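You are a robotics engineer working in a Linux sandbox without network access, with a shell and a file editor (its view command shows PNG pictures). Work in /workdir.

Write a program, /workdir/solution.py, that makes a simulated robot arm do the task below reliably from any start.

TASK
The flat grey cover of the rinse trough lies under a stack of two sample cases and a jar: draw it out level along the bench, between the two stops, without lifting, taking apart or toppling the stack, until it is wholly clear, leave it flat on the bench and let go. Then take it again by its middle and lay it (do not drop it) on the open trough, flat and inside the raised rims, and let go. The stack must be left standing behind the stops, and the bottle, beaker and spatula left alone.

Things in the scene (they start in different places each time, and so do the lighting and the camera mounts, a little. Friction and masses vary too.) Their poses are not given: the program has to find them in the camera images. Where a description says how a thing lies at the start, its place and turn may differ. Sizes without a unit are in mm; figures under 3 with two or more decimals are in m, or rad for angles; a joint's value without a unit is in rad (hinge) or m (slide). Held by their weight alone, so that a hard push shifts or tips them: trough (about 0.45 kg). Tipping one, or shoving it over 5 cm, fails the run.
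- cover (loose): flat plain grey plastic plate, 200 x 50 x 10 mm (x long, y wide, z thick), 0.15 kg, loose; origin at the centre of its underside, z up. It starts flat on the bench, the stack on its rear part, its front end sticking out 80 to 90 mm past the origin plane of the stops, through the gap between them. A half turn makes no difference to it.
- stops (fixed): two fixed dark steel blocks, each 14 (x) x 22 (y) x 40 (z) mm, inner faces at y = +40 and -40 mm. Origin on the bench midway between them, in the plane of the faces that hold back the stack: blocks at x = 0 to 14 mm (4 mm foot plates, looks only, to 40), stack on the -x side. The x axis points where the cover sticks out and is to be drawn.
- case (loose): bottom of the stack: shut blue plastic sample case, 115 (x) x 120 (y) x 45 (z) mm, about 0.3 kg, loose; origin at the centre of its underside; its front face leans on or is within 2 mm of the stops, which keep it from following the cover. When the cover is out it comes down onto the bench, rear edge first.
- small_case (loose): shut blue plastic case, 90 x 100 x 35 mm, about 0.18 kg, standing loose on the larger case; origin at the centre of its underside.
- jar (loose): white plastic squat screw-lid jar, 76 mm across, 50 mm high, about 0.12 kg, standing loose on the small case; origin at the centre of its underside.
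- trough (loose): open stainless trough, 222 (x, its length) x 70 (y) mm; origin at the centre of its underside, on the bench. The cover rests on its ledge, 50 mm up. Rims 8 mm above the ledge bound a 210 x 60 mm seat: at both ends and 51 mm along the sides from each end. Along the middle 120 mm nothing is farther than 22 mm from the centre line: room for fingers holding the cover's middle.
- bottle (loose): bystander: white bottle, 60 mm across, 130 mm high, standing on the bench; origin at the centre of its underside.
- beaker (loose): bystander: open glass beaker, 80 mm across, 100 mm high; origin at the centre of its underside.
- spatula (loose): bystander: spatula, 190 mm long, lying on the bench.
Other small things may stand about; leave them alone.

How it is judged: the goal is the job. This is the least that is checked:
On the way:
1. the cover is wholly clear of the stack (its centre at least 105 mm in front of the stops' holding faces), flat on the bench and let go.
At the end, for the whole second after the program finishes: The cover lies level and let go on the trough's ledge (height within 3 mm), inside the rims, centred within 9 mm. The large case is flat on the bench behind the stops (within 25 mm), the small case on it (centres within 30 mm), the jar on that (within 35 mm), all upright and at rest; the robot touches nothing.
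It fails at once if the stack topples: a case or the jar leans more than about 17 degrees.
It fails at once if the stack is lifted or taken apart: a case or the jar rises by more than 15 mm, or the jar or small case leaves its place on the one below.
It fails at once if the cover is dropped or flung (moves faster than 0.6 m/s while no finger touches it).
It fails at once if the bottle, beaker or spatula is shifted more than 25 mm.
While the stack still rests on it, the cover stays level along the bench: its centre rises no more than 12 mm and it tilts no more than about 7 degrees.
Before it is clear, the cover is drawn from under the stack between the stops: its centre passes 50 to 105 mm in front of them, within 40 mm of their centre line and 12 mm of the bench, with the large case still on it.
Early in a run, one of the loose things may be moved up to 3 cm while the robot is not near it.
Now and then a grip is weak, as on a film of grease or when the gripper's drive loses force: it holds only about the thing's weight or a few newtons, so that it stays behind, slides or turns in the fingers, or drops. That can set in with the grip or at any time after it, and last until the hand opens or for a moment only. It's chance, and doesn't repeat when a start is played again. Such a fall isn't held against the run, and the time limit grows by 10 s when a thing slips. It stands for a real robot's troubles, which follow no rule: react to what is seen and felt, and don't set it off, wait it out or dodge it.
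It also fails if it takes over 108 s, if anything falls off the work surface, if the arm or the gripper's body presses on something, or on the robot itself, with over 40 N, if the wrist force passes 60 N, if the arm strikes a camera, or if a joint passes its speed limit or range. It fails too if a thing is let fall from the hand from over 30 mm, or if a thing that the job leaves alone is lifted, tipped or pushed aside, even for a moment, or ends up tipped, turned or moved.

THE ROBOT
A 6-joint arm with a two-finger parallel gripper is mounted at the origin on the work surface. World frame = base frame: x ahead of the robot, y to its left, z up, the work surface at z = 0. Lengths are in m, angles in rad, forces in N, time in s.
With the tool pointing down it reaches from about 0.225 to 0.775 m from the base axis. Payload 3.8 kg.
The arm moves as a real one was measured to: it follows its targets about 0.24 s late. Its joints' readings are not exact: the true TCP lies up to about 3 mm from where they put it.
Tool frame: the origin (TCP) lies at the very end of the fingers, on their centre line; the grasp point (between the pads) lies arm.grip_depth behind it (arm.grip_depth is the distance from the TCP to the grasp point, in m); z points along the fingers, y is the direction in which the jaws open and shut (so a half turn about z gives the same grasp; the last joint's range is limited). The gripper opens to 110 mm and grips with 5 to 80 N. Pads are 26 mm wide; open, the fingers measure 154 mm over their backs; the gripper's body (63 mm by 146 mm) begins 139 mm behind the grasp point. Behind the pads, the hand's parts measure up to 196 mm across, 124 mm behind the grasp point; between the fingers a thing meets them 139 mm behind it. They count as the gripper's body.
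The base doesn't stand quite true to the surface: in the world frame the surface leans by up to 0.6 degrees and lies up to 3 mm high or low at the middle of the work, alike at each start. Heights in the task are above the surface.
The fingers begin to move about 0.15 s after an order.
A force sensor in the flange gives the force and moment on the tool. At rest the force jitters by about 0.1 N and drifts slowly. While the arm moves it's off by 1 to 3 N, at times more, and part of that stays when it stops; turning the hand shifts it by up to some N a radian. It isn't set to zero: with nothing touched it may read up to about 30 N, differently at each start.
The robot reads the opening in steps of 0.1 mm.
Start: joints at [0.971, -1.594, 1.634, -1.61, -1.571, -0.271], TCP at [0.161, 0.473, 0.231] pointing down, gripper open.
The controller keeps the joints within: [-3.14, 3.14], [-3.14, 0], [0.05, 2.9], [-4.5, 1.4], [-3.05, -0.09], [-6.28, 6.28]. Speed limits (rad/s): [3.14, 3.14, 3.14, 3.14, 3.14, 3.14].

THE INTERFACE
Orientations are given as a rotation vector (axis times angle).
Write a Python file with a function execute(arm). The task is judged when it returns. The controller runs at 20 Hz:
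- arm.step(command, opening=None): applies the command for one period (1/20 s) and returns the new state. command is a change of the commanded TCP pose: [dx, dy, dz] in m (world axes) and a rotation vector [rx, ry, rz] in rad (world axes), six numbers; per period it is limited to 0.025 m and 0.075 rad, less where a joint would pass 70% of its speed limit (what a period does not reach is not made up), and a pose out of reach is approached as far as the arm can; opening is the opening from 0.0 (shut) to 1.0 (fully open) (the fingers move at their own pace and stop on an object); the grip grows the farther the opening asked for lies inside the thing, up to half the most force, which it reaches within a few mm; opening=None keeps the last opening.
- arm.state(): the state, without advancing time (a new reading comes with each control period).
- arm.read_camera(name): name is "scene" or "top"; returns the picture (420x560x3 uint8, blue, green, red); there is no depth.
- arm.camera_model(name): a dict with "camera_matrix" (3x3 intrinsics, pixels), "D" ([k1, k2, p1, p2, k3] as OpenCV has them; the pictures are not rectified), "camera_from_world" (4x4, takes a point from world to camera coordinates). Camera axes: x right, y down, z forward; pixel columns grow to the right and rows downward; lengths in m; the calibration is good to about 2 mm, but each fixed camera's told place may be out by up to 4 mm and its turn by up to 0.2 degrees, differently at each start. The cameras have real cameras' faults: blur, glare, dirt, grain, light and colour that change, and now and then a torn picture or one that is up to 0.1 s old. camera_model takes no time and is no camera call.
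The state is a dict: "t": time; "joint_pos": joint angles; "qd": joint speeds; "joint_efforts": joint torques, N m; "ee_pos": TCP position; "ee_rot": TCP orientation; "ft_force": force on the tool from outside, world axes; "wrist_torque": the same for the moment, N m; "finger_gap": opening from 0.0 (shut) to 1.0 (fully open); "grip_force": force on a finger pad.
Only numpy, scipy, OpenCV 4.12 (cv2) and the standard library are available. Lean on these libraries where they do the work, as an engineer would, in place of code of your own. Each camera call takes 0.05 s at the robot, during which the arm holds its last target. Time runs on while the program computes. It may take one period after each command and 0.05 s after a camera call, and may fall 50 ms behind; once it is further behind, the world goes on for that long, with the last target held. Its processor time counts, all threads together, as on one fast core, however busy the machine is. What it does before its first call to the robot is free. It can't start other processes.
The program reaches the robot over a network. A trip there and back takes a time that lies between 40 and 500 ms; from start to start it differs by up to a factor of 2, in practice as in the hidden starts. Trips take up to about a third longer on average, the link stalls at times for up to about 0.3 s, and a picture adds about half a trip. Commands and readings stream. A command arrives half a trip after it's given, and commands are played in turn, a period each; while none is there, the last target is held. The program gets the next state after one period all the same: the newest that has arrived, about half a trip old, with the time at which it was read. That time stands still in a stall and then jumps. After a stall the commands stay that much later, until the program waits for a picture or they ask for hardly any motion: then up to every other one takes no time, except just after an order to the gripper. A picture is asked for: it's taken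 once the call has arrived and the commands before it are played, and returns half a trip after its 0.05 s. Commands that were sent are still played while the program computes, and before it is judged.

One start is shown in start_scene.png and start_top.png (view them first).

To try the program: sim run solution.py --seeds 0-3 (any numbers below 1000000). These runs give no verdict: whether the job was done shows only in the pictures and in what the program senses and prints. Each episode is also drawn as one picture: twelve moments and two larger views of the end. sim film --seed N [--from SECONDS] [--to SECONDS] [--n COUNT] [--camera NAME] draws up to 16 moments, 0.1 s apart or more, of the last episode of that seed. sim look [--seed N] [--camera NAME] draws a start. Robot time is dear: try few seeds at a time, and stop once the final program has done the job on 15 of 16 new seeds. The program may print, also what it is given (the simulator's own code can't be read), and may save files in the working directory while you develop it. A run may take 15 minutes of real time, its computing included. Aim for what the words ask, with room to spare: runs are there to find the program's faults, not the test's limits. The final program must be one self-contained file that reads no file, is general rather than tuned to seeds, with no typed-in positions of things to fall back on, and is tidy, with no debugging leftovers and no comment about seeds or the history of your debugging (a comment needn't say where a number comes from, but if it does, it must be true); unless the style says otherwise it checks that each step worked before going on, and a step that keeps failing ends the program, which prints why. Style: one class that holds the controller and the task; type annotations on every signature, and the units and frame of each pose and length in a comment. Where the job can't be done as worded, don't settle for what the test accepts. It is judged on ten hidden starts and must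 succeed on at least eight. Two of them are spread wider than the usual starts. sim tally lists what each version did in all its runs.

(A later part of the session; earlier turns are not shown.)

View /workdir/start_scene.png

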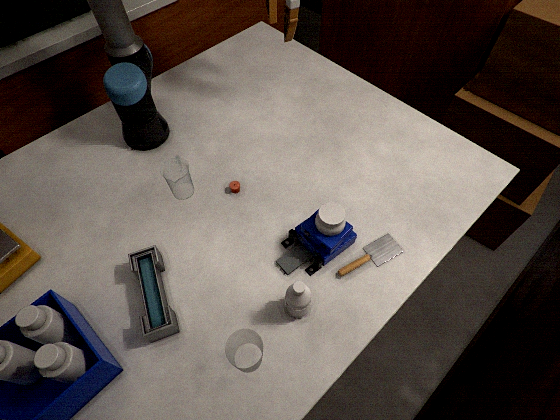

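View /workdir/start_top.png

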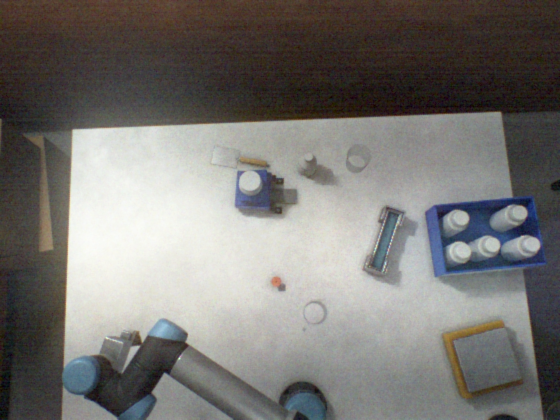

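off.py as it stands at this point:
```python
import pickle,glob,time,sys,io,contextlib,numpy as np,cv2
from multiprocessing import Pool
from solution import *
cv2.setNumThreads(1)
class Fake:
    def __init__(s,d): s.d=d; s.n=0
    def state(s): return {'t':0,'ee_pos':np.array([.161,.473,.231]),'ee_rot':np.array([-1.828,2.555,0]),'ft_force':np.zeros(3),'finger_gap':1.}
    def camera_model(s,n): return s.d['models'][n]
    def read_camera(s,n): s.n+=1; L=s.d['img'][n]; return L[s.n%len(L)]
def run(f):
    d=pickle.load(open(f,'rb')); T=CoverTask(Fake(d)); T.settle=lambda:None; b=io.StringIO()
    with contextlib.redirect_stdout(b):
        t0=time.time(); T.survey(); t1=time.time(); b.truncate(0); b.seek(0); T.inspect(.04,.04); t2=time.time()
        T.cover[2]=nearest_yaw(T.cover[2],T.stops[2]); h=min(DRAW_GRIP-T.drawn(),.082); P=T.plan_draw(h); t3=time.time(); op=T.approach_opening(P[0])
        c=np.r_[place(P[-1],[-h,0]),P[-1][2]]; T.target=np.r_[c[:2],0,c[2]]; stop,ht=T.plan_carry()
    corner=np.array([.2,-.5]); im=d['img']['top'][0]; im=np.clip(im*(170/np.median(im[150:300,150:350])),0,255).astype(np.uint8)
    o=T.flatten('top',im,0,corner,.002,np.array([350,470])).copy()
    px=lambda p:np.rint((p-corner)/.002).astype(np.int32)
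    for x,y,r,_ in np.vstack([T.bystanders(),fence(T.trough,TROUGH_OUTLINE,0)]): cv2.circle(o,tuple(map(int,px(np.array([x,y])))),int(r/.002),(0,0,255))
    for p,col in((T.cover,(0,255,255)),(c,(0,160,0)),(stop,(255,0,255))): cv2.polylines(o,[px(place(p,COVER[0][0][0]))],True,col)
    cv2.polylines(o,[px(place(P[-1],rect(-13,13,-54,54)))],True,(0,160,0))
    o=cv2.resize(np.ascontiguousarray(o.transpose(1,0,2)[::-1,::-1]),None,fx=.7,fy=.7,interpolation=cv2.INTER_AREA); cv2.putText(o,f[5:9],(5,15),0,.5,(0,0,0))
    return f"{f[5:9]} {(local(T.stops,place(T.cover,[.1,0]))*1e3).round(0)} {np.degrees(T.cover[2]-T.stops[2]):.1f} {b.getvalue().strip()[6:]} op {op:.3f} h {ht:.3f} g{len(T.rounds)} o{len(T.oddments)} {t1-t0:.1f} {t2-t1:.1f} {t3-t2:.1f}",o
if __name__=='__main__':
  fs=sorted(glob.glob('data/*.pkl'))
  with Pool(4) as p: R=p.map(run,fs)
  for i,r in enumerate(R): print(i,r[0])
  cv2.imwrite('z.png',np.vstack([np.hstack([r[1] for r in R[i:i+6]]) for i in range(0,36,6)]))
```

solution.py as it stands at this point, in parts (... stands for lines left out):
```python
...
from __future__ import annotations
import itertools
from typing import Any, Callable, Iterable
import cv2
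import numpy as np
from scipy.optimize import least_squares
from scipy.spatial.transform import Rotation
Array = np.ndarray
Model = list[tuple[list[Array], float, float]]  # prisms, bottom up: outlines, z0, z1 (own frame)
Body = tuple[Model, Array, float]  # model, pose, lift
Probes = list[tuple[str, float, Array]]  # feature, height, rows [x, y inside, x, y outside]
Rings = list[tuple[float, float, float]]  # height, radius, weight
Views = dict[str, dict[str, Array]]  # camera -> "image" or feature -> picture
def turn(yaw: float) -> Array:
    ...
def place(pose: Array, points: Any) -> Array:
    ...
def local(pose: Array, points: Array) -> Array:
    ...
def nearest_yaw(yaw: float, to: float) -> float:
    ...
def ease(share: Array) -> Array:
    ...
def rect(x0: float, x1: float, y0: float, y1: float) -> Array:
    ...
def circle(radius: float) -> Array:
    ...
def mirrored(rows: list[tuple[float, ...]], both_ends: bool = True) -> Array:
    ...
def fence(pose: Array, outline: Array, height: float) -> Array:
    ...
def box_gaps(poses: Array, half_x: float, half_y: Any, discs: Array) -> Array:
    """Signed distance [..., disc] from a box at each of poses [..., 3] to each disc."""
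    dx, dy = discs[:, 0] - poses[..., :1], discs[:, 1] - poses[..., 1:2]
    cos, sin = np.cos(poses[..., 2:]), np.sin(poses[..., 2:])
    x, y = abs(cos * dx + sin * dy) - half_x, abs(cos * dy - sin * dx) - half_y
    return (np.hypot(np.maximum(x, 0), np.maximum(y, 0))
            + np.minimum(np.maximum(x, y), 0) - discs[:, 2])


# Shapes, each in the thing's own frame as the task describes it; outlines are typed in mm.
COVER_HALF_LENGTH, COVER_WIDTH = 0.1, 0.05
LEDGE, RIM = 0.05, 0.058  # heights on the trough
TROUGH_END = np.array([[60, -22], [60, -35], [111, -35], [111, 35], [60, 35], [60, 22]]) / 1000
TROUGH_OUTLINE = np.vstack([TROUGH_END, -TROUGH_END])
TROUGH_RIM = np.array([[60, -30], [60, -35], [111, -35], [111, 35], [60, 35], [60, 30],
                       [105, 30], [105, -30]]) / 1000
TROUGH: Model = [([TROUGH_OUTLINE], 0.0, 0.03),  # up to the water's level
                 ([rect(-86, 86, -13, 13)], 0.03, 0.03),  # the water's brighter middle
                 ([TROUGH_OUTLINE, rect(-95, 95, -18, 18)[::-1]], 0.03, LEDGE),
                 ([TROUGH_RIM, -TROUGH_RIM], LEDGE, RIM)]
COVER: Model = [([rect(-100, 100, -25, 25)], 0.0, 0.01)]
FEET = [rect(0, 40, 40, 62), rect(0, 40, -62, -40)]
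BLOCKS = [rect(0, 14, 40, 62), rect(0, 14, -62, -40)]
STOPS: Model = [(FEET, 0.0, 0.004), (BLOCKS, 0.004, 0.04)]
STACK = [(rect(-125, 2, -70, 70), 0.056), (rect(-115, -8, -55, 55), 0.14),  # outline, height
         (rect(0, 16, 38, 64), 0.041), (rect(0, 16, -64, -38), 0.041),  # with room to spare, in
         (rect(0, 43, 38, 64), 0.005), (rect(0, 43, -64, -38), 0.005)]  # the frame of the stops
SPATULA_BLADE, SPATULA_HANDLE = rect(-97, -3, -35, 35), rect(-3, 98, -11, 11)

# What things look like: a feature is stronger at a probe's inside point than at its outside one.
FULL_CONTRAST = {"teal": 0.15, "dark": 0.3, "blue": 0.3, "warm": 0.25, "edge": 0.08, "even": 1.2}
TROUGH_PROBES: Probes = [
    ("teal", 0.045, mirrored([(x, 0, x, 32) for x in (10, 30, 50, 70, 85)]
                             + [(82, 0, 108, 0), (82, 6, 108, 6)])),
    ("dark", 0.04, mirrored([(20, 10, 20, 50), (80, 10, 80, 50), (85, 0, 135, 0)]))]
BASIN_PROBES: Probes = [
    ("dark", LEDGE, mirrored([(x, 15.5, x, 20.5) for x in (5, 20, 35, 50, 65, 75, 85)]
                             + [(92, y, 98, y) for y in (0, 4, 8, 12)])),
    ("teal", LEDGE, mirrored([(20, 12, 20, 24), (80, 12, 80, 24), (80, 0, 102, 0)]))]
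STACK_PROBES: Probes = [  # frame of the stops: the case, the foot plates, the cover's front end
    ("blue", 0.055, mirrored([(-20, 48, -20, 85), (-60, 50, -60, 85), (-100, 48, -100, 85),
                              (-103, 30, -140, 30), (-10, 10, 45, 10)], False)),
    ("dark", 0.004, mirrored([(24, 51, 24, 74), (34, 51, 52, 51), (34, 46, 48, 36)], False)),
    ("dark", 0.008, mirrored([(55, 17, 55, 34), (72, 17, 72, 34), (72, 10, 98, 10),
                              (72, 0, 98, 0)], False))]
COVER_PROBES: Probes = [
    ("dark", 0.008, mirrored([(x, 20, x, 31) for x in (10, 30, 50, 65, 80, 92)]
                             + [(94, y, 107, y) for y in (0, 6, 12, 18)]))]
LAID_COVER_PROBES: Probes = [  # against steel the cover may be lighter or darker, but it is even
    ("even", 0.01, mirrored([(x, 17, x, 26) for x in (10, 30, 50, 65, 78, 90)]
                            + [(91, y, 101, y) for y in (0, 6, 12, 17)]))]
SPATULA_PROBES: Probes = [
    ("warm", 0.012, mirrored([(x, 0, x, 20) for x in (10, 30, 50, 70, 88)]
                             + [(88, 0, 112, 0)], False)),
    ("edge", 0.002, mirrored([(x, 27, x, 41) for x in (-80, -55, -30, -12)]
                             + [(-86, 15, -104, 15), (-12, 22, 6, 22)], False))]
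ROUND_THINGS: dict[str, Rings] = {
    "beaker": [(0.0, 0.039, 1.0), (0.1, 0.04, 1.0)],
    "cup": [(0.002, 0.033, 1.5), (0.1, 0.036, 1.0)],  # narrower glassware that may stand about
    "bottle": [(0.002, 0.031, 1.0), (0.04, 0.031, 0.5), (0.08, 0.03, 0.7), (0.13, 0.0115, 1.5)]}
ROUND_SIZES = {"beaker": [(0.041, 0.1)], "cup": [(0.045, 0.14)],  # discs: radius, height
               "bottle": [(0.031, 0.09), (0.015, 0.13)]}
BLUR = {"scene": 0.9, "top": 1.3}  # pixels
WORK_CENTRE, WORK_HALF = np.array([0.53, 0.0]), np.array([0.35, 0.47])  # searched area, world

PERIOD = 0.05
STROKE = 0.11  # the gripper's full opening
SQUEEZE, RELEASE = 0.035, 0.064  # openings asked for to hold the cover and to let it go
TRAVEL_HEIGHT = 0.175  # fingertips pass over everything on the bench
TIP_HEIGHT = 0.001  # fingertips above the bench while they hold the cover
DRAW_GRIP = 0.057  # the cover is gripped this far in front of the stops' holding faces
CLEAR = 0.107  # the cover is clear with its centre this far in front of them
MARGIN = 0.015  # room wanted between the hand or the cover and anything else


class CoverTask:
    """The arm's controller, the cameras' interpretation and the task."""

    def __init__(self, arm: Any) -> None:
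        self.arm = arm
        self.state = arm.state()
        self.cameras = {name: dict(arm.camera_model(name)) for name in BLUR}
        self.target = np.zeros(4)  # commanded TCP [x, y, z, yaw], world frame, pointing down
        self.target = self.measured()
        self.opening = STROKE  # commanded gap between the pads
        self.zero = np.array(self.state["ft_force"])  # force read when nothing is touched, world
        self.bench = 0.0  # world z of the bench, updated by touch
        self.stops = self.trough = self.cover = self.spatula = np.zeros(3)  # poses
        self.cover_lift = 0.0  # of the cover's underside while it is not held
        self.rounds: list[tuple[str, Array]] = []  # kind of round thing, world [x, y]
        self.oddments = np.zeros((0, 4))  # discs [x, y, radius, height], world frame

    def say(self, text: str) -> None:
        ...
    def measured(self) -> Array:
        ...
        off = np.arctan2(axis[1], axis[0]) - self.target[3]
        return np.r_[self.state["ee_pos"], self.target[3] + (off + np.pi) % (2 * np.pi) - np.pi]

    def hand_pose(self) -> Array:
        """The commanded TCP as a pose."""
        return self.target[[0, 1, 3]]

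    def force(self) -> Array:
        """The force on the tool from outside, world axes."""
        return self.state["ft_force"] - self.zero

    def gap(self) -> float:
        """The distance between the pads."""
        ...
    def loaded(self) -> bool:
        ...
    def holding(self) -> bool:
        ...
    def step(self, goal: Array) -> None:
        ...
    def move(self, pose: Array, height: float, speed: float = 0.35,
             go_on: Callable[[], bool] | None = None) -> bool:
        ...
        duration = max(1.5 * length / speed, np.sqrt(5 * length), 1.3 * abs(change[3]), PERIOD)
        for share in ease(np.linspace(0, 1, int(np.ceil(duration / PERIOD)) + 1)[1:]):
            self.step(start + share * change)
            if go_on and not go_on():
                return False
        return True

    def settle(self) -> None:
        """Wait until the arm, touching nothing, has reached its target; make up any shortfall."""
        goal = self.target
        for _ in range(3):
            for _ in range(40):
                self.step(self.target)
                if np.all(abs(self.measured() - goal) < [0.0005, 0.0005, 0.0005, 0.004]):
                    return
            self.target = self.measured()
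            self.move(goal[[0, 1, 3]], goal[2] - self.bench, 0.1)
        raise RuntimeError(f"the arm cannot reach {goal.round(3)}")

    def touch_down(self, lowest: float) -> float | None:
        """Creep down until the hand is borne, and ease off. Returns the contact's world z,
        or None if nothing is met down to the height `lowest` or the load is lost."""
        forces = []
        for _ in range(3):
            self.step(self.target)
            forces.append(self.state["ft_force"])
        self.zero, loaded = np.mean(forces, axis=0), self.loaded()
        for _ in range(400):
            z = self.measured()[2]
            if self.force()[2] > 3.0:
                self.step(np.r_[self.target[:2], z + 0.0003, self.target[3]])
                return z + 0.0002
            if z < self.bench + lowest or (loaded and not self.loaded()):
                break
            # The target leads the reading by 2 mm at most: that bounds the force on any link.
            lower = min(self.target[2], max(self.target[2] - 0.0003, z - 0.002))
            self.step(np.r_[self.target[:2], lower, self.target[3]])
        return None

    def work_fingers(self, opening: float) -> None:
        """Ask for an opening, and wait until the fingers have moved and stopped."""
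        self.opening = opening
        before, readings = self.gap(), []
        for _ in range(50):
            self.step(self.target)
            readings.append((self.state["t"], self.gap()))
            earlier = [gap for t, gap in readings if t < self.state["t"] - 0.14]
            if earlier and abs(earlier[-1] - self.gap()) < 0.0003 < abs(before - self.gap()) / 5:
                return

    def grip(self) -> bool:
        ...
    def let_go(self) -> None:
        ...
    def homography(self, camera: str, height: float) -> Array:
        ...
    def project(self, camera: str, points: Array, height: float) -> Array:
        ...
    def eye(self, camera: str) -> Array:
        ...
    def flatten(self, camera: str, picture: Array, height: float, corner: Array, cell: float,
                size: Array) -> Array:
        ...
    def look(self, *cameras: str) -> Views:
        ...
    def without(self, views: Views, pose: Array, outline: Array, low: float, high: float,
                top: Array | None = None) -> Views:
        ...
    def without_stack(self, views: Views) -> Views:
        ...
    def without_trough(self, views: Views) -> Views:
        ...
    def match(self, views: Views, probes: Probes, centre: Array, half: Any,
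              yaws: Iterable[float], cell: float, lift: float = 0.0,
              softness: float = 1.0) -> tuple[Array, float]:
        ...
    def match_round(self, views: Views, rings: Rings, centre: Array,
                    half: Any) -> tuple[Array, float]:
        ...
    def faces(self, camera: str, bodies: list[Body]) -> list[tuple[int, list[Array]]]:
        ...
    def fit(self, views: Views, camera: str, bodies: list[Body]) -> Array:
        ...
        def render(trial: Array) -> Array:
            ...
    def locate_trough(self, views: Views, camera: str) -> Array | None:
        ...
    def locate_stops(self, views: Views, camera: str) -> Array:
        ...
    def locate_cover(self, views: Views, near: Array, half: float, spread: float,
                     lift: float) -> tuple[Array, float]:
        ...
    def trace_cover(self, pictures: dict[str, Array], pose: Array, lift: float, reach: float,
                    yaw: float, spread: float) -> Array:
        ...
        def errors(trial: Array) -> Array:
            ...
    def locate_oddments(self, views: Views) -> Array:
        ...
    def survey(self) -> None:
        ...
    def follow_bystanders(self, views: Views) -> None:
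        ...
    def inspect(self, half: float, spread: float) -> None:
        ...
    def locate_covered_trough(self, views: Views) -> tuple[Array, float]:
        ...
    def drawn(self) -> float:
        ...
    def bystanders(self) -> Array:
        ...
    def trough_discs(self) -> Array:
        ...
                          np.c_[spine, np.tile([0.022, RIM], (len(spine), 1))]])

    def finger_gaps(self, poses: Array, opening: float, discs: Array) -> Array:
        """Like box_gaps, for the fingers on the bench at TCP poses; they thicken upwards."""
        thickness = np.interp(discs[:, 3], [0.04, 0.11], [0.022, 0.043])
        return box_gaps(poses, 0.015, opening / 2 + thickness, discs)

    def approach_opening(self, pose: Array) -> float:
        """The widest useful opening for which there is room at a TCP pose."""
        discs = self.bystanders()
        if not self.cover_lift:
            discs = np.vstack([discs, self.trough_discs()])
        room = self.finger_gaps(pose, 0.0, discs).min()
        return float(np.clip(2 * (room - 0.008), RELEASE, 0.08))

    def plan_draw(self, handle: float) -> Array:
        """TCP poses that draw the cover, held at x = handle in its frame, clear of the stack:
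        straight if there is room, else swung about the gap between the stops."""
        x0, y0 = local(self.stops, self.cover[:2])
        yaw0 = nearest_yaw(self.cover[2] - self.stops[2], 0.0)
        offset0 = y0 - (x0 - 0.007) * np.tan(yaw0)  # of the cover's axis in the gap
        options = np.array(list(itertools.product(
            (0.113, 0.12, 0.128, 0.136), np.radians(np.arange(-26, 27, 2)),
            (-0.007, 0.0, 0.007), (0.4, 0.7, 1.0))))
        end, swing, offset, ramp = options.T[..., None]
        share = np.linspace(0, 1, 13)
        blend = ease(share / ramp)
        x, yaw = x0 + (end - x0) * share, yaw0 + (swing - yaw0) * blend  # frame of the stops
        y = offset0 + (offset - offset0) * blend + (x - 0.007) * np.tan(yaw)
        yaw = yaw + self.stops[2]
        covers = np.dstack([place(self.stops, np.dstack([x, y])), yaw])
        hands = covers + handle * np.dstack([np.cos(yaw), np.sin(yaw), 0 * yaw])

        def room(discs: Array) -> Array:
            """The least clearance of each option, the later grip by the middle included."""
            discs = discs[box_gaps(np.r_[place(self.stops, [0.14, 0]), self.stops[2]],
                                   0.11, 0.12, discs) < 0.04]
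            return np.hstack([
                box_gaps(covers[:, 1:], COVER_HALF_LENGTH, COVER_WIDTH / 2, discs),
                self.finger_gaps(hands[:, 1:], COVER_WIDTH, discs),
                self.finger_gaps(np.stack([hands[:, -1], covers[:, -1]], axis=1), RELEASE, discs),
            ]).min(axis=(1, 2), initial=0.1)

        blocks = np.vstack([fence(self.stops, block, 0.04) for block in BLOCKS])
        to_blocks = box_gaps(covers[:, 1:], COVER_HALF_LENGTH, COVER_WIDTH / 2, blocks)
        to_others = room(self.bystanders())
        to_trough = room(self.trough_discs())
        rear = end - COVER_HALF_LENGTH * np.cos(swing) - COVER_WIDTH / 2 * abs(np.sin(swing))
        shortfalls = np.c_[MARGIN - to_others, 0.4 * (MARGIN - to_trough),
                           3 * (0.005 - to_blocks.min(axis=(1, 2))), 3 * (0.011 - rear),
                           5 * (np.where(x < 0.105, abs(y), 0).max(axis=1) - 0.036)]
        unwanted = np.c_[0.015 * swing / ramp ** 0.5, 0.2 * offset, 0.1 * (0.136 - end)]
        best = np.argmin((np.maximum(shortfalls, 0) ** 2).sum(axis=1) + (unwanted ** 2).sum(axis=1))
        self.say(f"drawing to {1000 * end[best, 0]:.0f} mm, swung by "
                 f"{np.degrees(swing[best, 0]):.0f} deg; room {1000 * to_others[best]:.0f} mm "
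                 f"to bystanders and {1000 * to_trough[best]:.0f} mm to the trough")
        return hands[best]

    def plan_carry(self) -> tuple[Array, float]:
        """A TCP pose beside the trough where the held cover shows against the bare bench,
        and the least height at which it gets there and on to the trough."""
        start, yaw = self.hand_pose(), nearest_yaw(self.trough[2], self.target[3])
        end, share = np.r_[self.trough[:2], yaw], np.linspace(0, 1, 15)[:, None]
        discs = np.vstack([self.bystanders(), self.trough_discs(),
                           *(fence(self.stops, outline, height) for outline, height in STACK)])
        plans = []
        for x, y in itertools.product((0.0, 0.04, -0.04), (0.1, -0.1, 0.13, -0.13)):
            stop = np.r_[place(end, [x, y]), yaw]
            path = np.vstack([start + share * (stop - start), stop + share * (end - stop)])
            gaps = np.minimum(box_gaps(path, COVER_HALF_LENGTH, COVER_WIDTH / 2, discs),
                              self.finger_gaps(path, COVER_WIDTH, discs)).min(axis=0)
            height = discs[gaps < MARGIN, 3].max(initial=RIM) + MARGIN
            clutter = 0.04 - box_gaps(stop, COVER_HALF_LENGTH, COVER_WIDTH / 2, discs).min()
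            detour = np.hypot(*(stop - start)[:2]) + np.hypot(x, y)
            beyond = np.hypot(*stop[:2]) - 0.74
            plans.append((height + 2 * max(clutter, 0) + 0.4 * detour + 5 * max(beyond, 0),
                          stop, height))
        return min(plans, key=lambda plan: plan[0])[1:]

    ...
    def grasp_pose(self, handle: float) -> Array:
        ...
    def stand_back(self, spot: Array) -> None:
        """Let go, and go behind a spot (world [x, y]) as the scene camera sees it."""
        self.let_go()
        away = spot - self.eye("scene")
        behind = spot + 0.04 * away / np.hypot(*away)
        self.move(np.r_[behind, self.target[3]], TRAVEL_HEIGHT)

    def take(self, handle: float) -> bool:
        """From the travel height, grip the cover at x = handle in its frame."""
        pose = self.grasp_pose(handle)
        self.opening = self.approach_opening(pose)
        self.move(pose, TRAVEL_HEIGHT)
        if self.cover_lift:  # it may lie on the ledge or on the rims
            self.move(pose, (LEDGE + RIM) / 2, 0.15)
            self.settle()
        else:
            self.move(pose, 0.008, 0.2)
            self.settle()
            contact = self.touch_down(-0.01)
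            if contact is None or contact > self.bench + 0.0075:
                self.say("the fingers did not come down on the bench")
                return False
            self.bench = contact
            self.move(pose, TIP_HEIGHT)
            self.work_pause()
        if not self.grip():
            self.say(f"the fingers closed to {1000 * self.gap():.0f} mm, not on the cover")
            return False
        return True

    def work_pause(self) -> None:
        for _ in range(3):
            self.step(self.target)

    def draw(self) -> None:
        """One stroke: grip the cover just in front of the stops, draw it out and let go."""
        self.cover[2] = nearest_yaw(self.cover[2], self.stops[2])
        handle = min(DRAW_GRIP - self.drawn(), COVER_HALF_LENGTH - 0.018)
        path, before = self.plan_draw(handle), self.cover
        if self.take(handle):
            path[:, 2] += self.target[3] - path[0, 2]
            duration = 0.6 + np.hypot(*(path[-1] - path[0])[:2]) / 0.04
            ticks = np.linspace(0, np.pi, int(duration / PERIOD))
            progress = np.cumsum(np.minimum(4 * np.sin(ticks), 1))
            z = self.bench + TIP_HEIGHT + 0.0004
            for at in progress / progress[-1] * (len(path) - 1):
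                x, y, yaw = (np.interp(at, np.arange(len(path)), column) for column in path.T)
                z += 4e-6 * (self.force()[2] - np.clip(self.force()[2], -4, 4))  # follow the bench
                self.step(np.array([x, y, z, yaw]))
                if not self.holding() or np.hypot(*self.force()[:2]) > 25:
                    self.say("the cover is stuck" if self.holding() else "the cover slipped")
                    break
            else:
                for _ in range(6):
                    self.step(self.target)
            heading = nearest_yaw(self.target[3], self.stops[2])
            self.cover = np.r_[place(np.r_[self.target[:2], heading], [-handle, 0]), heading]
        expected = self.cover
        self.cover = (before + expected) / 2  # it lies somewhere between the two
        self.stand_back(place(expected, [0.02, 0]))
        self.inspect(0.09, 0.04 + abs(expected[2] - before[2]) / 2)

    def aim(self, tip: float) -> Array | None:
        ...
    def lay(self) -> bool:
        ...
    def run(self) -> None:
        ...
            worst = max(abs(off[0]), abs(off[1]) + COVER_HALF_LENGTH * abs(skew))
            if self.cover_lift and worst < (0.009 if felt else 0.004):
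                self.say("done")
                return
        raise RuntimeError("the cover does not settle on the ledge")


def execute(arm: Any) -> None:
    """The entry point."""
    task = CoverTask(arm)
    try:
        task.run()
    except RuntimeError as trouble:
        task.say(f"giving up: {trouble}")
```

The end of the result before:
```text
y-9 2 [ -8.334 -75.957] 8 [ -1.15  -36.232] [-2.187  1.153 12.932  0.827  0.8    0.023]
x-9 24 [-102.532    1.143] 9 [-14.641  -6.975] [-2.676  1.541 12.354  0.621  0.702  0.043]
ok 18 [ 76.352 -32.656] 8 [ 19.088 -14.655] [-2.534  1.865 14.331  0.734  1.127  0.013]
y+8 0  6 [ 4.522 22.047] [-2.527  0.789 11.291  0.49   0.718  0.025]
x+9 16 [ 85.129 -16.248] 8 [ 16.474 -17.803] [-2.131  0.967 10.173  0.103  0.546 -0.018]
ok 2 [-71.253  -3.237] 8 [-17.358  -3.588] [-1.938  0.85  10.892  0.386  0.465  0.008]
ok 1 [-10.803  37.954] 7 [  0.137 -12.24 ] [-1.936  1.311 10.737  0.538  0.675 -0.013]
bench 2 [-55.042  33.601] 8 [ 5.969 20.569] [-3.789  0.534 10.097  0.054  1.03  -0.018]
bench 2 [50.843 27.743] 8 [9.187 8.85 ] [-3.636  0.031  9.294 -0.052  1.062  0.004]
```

```bash
cd /workdir; python3 - <<'E'
exec(open('ed.py').read())
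rep('"cup": [(0.045, 0.14)]','"cup": [(0.045, 0.11)]')
rep("MARGIN = 0.015",'''CARRY_HEIGHT = 0.082  # the least height of the carried cover
SENSOR_REACH = 0.32  # from the TCP up to where the wrist's moments are taken
TIP_STIFFNESS = 25000.0  # N per m that the joints read of a push against something hard
MARGIN = 0.015''')
rep('''        self.zero = np.array(self.state["ft_force"])  # force read when nothing is touched, world
        self.bench = 0.0  # world z of the bench, updated by touch
''','''        self.zero = np.zeros(6)  # force and moment read when nothing is touched, world axes
        self.bench = 0.0  # world z of the bench where the hand is working
        self.touches: list[Array] = []  # world [x, y, z] where the bench was felt
''')
between("    def force(self)","    def gap(",'''    def wrench(self) -> Array:
        """The force and the moment (N m) on the tool from outside, world axes."""
        return np.r_[self.state["ft_force"], self.state["wrist_torque"]] - self.zero

    def unhindered(self) -> bool:
        return np.linalg.norm(self.wrench()[:3]) < 15

    def bench_at(self, spot: Array) -> float:
        """The bench's world z at world [x, y], from the places where it was felt."""
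        if not self.touches:
            return 0.0
        mean = np.mean(self.touches, axis=0)
        rest = self.touches - mean
        lean = np.linalg.solve(rest[:, :2].T @ rest[:, :2] + 0.0006 * np.eye(2),  # ridge, m^2
                               rest[:, :2].T @ rest[:, 2])
        return mean[2] + lean @ (spot - mean[:2])

''')
between("    def touch_down(","    def work_fingers",'''    def dwell(self, periods: int) -> Array:
        """Hold the target; returns the wrench of each period."""
        wrenches = []
        for _ in range(periods):
            self.step(self.target)
            wrenches.append(self.wrench())
        return np.array(wrenches)

    def touch_down(self) -> tuple[float, Array] | None:
        """Creep down until the hand is borne, and ease off. Returns the fingertips' height at
        the contact and the wrenches on the way, or None if the load or the bench goes missing."""
        self.zero = self.zero + self.dwell(4).mean(axis=0)
        loaded, wrenches = self.loaded(), []
        for _ in range(400):
            z, push = self.measured()[2], self.wrench()[2]
            wrenches.append(self.wrench())
            if push > 5.0:
                contact = z + push / TIP_STIFFNESS
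                self.step(np.r_[self.target[:2], contact, self.target[3]])
                return contact - self.bench, np.vstack([wrenches, self.dwell(4)])
            if z < self.bench - 0.01 or (loaded and not self.loaded()):
                break
            # The target leads the reading by 2 mm at most, which bounds the force at any delay.
            lower = min(self.target[2], max(self.target[2] - 0.0003, z - 0.002))
            self.step(np.r_[self.target[:2], lower, self.target[3]])
        return None

''')
between("    def approach_opening","    def plan_draw",'''    def finger_room(self, pose: Array) -> float:
        """How far each pad can be from the centre line at a TCP pose."""
        discs = self.bystanders()
        if not self.cover_lift:
            discs = np.vstack([discs, self.trough_discs()])
        return self.finger_gaps(pose, 0.0, discs).min()

''')
rep("height = discs[gaps < MARGIN, 3].max(initial=RIM) + MARGIN","height = max(discs[gaps < MARGIN, 3].max(initial=0) + MARGIN, CARRY_HEIGHT)")
rep("behind = spot + 0.04 * away","behind = spot + 0.06 * away")
between("    def take(","    def draw(",'''    def take(self, handle: float) -> bool:
        """From the travel height, grip the cover at x = handle in its frame."""
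        pose = self.grasp_pose(handle)
        room = self.finger_room(pose)
        self.opening = float(np.clip(2 * (room - 0.008), RELEASE, 0.08))
        self.bench = self.bench_at(pose[:2])
        self.move(pose, TRAVEL_HEIGHT)
        self.zero = self.zero + self.wrench()
        if self.cover_lift:  # it may lie on the ledge or on the rims
            height, speed = (LEDGE + RIM) / 2, 0.05
        else:
            height, speed = 0.004 if self.touches else 0.008, 0.2 if room > RELEASE / 2 else 0.05
        self.move(pose, max(height + 0.025, 0.0 if speed > 0.1 else 0.1), 0.25)
        if not self.move(pose, height, speed, self.unhindered):
            self.say("the fingers met something on the way down")
            return False
        if self.cover_lift:
            self.dwell(10)
        else:
            touch = self.touch_down() if self.settle(self.unhindered) else None
            if touch is None or touch[0] > height - 0.001:
                self.say("the fingers did not come down on the bench")
                return False
            self.bench += touch[0]
            self.touches.append(np.r_[pose[:2], self.bench])
            self.move(pose, TIP_HEIGHT)
        if not self.grip():
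            self.say(f"the fingers closed to {1000 * self.gap():.0f} mm, not on the cover")
            return False
        return True

''')
rep('''        self.move(pose, max(height + 0.025, 0.0 if speed > 0.1 else 0.1), 0.25)
''','''        if speed < 0.1:
            self.move(pose, 0.11, 0.2)
''')
between("    def settle(","    def dwell",'''    def settle(self, go_on: Callable[[], bool] | None = None) -> bool:
        """Wait until the arm has reached its target, making up any shortfall; False once
        go_on says no."""
        goal = self.target
        for _ in range(3):
            for _ in range(40):
                self.step(self.target)
                if go_on and not go_on():
                    return False
                if np.all(abs(self.measured() - goal) < [0.0005, 0.0005, 0.0005, 0.004]):
                    return True
            self.target = self.measured()
            self.move(goal[[0, 1, 3]], goal[2] - self.bench, 0.05)
        raise RuntimeError(f"the arm cannot reach {goal.round(3)}")

''')
rep("z += 4e-6 * (self.force()[2] - np.clip(self.force()[2], -4, 4))  # follow the bench","push = self.wrench()[2]\n                z += 5e-6 * (push - np.clip(push, -3, 3))  # give way to the bench's lean")
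rep("np.hypot(*self.force()[:2]) > 25","np.hypot(*self.wrench()[:2]) > 25")
rep('''                for _ in range(6):
                    self.step(self.target)
''','''                self.dwell(6)
''')
between("    def aim(","def execute",'''    def aim(self) -> Array | None:
        """The TCP pose that centres the held cover on the trough, from one picture of both so
        that the camera's errors cancel; None if the cover is not held as it was taken."""
        if not self.settle(self.holding):
            return None
        views, hand = self.look("scene"), self.hand_pose()
        lift = self.target[2] - self.bench - TIP_HEIGHT
        cover, score = self.locate_cover(self.without_trough(views), hand, 0.025, 0.0, lift)
        astray = local(hand, cover[:2])  # frame of the hand
        self.say(f"the cover's centre is seen {(1000 * astray).round(1)} mm from the hand's")
        if score < 0.2 or np.any(abs(astray) > [0.016, 0.012]) or not self.holding():
            return None
        trough = self.locate_trough(
            self.without(views, cover, rect(-104, 104, -29, 29), lift, lift + 0.01), "scene")
        if trough is not None:
            moved = np.hypot(*(trough - self.trough)[:2]) > 0.003
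            self.trough = trough if moved else (trough + self.trough) / 2
        yaw = nearest_yaw(self.trough[2], hand[2])
        return np.r_[self.trough[:2] - turn(yaw) @ astray, yaw]

    def seat(self, goal: Array, height: float) -> bool:
        """Bring the held cover over the trough at height and lower it, with the TCP at the
        pose goal, stepping off any rim that it meets. True once it is felt on the ledge."""
        if not (self.move(goal, height, 0.18, self.loaded)
                and self.move(goal, RIM + TIP_HEIGHT + 0.004, 0.1, self.loaded)):
            return False
        for _ in range(4):
            touch = self.touch_down() if self.settle(self.loaded) else None
            if touch is None:
                return False
            contact, wrenches = touch
            proud = contact - TIP_HEIGHT - LEDGE
            self.say(f"the cover is borne {1000 * proud:+.1f} mm from the ledge's height")
            if abs(proud) < 0.0028:
                return self.loaded()
            # One end on a rim bears lightly while the cover pivots; a side on the rims, hard.
            light = wrenches[(wrenches[:, 2] > 1.2) & (wrenches[:, 2] < 4)]
            fx, fy, fz, mx, my, _ = (light if len(light) > 6 else wrenches[-5:]).mean(axis=0)
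            lever = np.array([-my - SENSOR_REACH * fx, mx - SENSOR_REACH * fy]) / max(fz, 1.0)
            side = lever @ turn(goal[2]) / [COVER_HALF_LENGTH, COVER_WIDTH / 2]  # 1 at an edge
            self.say(f"side {side.round(2)} light {len(light)}")
            if proud < 0 or abs(side).max() < 0.65:
                return False
            self.move(goal, contact + 0.003)
            goal = np.r_[place(goal, -0.006 * np.sign(side) * (abs(side) == abs(side).max())),
                         goal[2]]
            self.move(goal, contact + 0.003)
        return False

    def lay(self) -> bool:
        """Take the cover by its middle and seat it on the trough, still held. If that fails
        and it is still in the hand, it is set down beside the trough to be taken afresh."""
        if not self.take(0.0):
            return False
        stop, height = self.plan_carry()
        self.bench = self.bench_at(self.trough[:2])

        def go_beside() -> bool:
            return (self.move(self.hand_pose(), height, 0.12, self.loaded)
                    and self.move(stop, height, 0.22, self.loaded))

        if go_beside() and not self.cover_lift:  # off the trough, it sits askew in the fingers
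            goal = self.aim()
            if goal is not None and self.seat(goal, height):
                return True
        if self.loaded() and go_beside():
            self.say("setting the cover down to take it afresh")
            self.zero = self.zero + self.wrench()
            self.move(stop, 0.012, 0.08, self.unhindered)
            if self.settle(self.unhindered) and self.touch_down() is None and self.loaded():
                raise RuntimeError("the bench is not felt under the cover")
        else:
            self.say("the cover slipped out of the fingers")
        return False

    def run(self) -> None:
        """Do the job; a step that keeps failing raises RuntimeError."""
        self.survey()
        self.move(self.grasp_pose(DRAW_GRIP - self.drawn()), TRAVEL_HEIGHT)
        self.inspect(0.04, 0.04)
        for _ in range(4):
            self.draw()
            self.say(f"the cover lies {1000 * self.drawn():.0f} mm in front of the stops")
            if self.drawn() > CLEAR:
                break
        else:
            raise RuntimeError("the cover does not come out from under the stack")
        for _ in range(4):
            seated = self.lay()
            self.cover = self.hand_pose()
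            self.stand_back(self.cover[:2])
            self.inspect(0.15, np.pi / 2)
            self.say(f"the cover lies on the {'trough' if self.cover_lift else 'bench'}, "
                     f"{(1000 * local(self.trough, self.cover[:2])).round()} mm from the "
                     "trough's centre")
            if seated and self.cover_lift:
                self.say("done")
                return
        raise RuntimeError("the cover does not settle on the ledge")


''')
save()
E
sed -i 's/op=T.approach_opening(P\[0\])/op=T.finger_room(P[0])/' off.py; OMP_NUM_THREADS=1 python3 off.py | cut -c1-140
cat > hook.py <<'E'
def HOOK(task):
    aim=task.aim; k=int(task.cameras['scene']['camera_from_world'][0,3]*1e6)%4
    offs=[[(.008,0)],[(0,-.008)],[(-.008,.008)],[(0,.008)]][k]
    def aim2():
        g=aim()
        if offs and g is not None:
            o=offs.pop(0); print('offset',o); g[:2]=place(g,o)
        return g
    task.aim=aim2
E
cat solution.py hook.py tail.py > dev.py; sim run dev.py --seeds 4,124,139
```

```text
0 c179 [82. -0.] -0.5  drawing to 136 mm, swung by 0 deg; room 98 mm to bystanders and 100 mm to the trough op 0.168 h 0.082 g3 o2 1.2 0.3 0
1 c179 [85. -1.] -0.4  drawing to 136 mm, swung by 0 deg; room 50 mm to bystanders and 100 mm to the trough op 0.084 h 0.082 g3 o2 1.3 0.4 0
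2 c179 [89. -3.] -1.9  drawing to 136 mm, swung by 0 deg; room 40 mm to bystanders and 100 mm to the trough op 0.084 h 0.082 g3 o2 1.3 0.4 0
3 c179 [92.  2.] -1.4  drawing to 136 mm, swung by 0 deg; room 91 mm to bystanders and 100 mm to the trough op 0.114 h 0.082 g3 o3 1.3 0.3 0
4 c179 [89. -2.] -0.2  drawing to 136 mm, swung by 8 deg; room 15 mm to bystanders and 100 mm to the trough op 0.131 h 0.082 g3 o4 1.2 0.4 0
5 c179 [89. -4.] -0.6  drawing to 136 mm, swung by 0 deg; room 42 mm to bystanders and 100 mm to the trough op 0.109 h 0.082 g3 o3 1.2 0.4 0
6 c179 [83.  2.] -0.0  drawing to 136 mm, swung by 0 deg; room 83 mm to bystanders and 100 mm to the trough op 0.107 h 0.082 g3 o2 1.2 0.3 0
7 c179 [84. -5.] -0.8  drawing to 136 mm, swung by 0 deg; room 53 mm to bystanders and 100 mm to the trough op 0.105 h 0.082 g2 o2 1.2 0.3 0
8 c179 [88. -1.] -0.3  drawing to 113 mm, swung by -6 deg; room 14 mm to bystanders and 100 mm to the trough op 0.092 h 0.115 g3 o3 1.1 0.4 
9 c179 [91.  4.] 2.5  drawing to 120 mm, swung by -14 deg; room 11 mm to bystanders and 48 mm to the trough op 0.045 h 0.082 g3 o2 1.5 0.3 0
10 c179 [ 85. -10.] 0.6  drawing to 113 mm, swung by -2 deg; room 99 mm to bystanders and 8 mm to the trough op 0.128 h 0.082 g3 o2 1.2 0.4 
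11 c179 [82.  0.] -0.3  drawing to 120 mm, swung by 16 deg; room 13 mm to bystanders and 100 mm to the trough op 0.066 h 0.082 g3 o3 1.3 0.5
12 c179 [83. -7.] -0.8  drawing to 113 mm, swung by 0 deg; room 20 mm to bystanders and 100 mm to the trough op 0.161 h 0.082 g3 o3 1.2 0.4 
13 c179 [79.  1.] -0.1  drawing to 136 mm, swung by 0 deg; room 42 mm to bystanders and 100 mm to the trough op 0.064 h 0.082 g3 o2 1.2 0.3 
14 c179 [86. -0.] 0.6  drawing to 136 mm, swung by 0 deg; room 98 mm to bystanders and 100 mm to the trough op 0.135 h 0.082 g2 o3 1.2 0.4 0
15 c179 [87. -4.] -0.3  drawing to 113 mm, swung by -24 deg; room 20 mm to bystanders and 0 mm to the trough op 0.068 h 0.082 g2 o4 1.2 0.4 
16 c179 [87. -4.] 0.7  drawing to 136 mm, swung by 0 deg; room 15 mm to bystanders and 100 mm to the trough op 0.094 h 0.082 g2 o2 1.2 0.3 0
17 c179 [90. -1.] 0.1  drawing to 120 mm, swung by 14 deg; room 13 mm to bystanders and 100 mm to the trough op 0.065 h 0.082 g3 o2 1.2 0.3 
18 c179 [86. -2.] 0.6  drawing to 136 mm, swung by 0 deg; room 22 mm to bystanders and 100 mm to the trough op 0.046 h 0.082 g3 o2 1.2 0.4 0
19 c179 [85. -2.] -0.3  drawing to 136 mm, swung by 0 deg; room 35 mm to bystanders and 100 mm to the trough op 0.134 h 0.082 g3 o3 1.2 0.4 
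20 s106 [92. -5.] -1.0  drawing to 128 mm, swung by -22 deg; room 10 mm to bystanders and 100 mm to the trough op 0.065 h 0.082 g3 o3 1.2 0.
21 s112 [81. -3.] -1.5  drawing to 136 mm, swung by 20 deg; room 15 mm to bystanders and 100 mm to the trough op 0.140 h 0.082 g2 o2 1.2 0.3
22 s116 [84.  2.] 1.6  drawing to 136 mm, swung by 0 deg; room 26 mm to bystanders and 100 mm to the trough op 0.087 h 0.082 g3 o2 1.3 0.4 0
23 s121 [85.  1.] 0.6  drawing to 113 mm, swung by -16 deg; room 4 mm to bystanders and 100 mm to the trough op 0.034 h 0.115 g3 o2 1.2 0.4 
24 s122 [91. -2.] -1.2  drawing to 113 mm, swung by -6 deg; room 71 mm to bystanders and 6 mm to the trough op 0.116 h 0.082 g2 o2 1.2 0.3 0
25 s123 [83.  2.] -0.8  drawing to 136 mm, swung by 0 deg; room 23 mm to bystanders and 100 mm to the trough op 0.117 h 0.082 g3 o2 1.2 0.3 
26 s124 [88.  3.] 0.5  drawing to 120 mm, swung by -26 deg; room -6 mm to bystanders and 100 mm to the trough op 0.069 h 0.115 g3 o3 1.2 0.2
27 s128 [81.  0.] 0.1  drawing to 136 mm, swung by 0 deg; room 83 mm to bystanders and 100 mm to the trough op 0.117 h 0.082 g3 o3 1.2 0.3 0
28 s132 [87.  4.] 0.8  drawing to 136 mm, swung by 0 deg; room 88 mm to bystanders and 100 mm to the trough op 0.119 h 0.082 g3 o3 1.2 0.4 0
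29 s138 [89. -0.] -1.2  drawing to 113 mm, swung by -6 deg; room 13 mm to bystanders and 100 mm to the trough op 0.111 h 0.105 g3 o2 1.1 0.4
30 s139 [90. -6.] -0.6  drawing to 113 mm, swung by 4 deg; room 14 mm to bystanders and -12 mm to the trough op 0.046 h 0.082 g2 o2 1.2 0.3 
31 s140 [84. -3.] -1.1  drawing to 136 mm, swung by 0 deg; room 59 mm to bystanders and 100 mm to the trough op 0.152 h 0.082 g2 o2 1.1 0.3 
32 s144 [83. -3.] -0.2  drawing to 136 mm, swung by 0 deg; room 53 mm to bystanders and 100 mm to the trough op 0.105 h 0.082 g3 o3 1.2 0.4 
33 s148 [84.  2.] -0.4  drawing to 120 mm, swung by -16 deg; room 11 mm to bystanders and 100 mm to the trough op 0.039 h 0.082 g3 o2 1.2 0.
34 s152 [86.  1.] 0.5  drawing to 128 mm, swung by 0 deg; room 39 mm to bystanders and 17 mm to the trough op 0.075 h 0.082 g3 o3 1.1 0.3 0.
35 s156 [84.  1.] 0.2  drawing to 136 mm, swung by 0 deg; room 22 mm to bystanders and 100 mm to the trough op 0.089 h 0.082 g3 o0 1.0 0.4 0
seed 4: ran (83.71 s, 4.22 s of it while the program computed)
  peaks (forces smoothed over 0.04 s; joint_speed as a share of its limit): {'wrist_N': 17.62, 'joint_speed': 0.45}
  printed:
      2.4 s  stops at [0.537 0.198 4.469], trough at [ 0.465 -0.27   2.827]
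      7.9 s  drawing to 136 mm, swung by 0 deg; room 42 mm to bystanders and 100 mm to the trough
     23.5 s  the cover lies 135 mm in front of the stops
     34.4 s  the cover's centre is seen [-7.1 -2.8] mm from the hand's
    offset (0, 0.008)
     39.5 s  the cover is borne +6.4 mm from the ledge's height
     39.5 s  side [0.07 2.97] light 11
     43.6 s  the cover is borne +1.2 mm from the ledge's height
     49.5 s  the cover lies on the bench, [-10. 202.] mm from the trough's centre
     55.9 s  the fingers closed to 35 mm, not on the cover
     60.4 s  the cover lies on the bench, [-99. 168.] mm from the trough's centre
     66.7 s  the fingers closed to 35 mm, not on the cover
     71.2 s  the cover lies on the bench, [-91. 168.] mm from the trough's centre
     77.3 s  the fingers closed to 35 mm, not on the cover
     81.8 s  the cover lies on the bench, [-90. 169.] mm from the trough's centre
     81.8 s  giving up: the cover does not settle on the ledge
    /workdir/logs/1799224121.27.pkl bench 0.004114760882032337
seed 124: ran (100.29 s, 3.6 s of it while the program computed)
  peaks (forces smoothed over 0.04 s; joint_speed as a share of its limit): {'wrist_N': 49.65, 'joint_speed': 0.39}
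  printed:
      2.7 s  stops at [0.666 0.161 4.855], trough at [ 0.5   -0.35   2.932]
      8.7 s  drawing to 120 mm, swung by -26 deg; room -6 mm to bystanders and 100 mm to the trough
     24.2 s  the cover lies 118 mm in front of the stops
     38.5 s  the cover's centre is seen [ 1.9 -2.6] mm from the hand's
    offset (0.008, 0)
     44.0 s  the cover is borne +5.1 mm from the ledge's height
     44.0 s  side [ 0.56 -0.51] light 11
     45.5 s  setting the cover down to take it afresh
     56.4 s  the cover lies on the bench, [   2. -104.] mm from the trough's centre
     65.4 s  the cover's centre is seen [ 1.1 -2.7] mm from the hand's
     71.7 s  the cover is borne +0.3 mm from the ledge's height
     76.2 s  the cover lies on the bench, [-132.  -25.] mm from the trough's centre
     85.5 s  the fingers closed to 35 mm, not on the cover
     90.1 s  the cover lies on the trough, [-16. -28.] mm from the trough's centre
     96.9 s  setting the cover down to take it afresh
     98.7 s  giving up: the fingers do not open
    /workdir/logs/1799224128.40.pkl bench 0.003665977978286522
seed 139: ran (84.89 s, 3.49 s of it while the program computed)
  peaks (forces smoothed over 0.04 s; joint_speed as a share of its limit): {'wrist_N': 25.88, 'joint_speed': 0.32}
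  printed:
      2.3 s  stops at [0.498 0.149 4.445], trough at [ 0.44  -0.105  0.419]
      7.6 s  drawing to 113 mm, swung by 6 deg; room 14 mm to bystanders and -25 mm to the trough
     22.5 s  the cover lies 107 mm in front of the stops
     22.5 s  drawing to 113 mm, swung by 0 deg; room 14 mm to bystanders and 5 mm to the trough
     34.2 s  the cover lies 115 mm in front of the stops
     44.4 s  the cover's centre is seen [3.5 0.8] mm from the hand's
    offset (0.008, 0)
     49.7 s  the cover is borne +3.9 mm from the ledge's height
     49.7 s  side [ 0.89 -1.46] light 11
     52.3 s  the cover is borne +4.7 mm from the ledge's height
     52.3 s  side [0.55 0.59] light 7
     53.5 s  setting the cover down to take it afresh
     63.9 s  the cover lies on the bench, [ 37. 100.] mm from the trough's centre
     72.7 s  the cover's centre is seen [1.2 0.8] mm from the hand's
     79.0 s  the cover is borne +0.1 mm from the ledge's height
     83.2 s  the cover lies on the trough, [-0.  1.] mm from the trough's centre
     83.2 s  done
    /workdir/logs/1799224119.72.pkl bench 0.001377438769989445
seed 4 drawn, picture: /workdir/pics/film_45_4.png
seed 124 drawn, picture: /workdir/pics/film_45_124.png
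seed 139 drawn, picture: /workdir/pics/film_45_139.png
3 run
```

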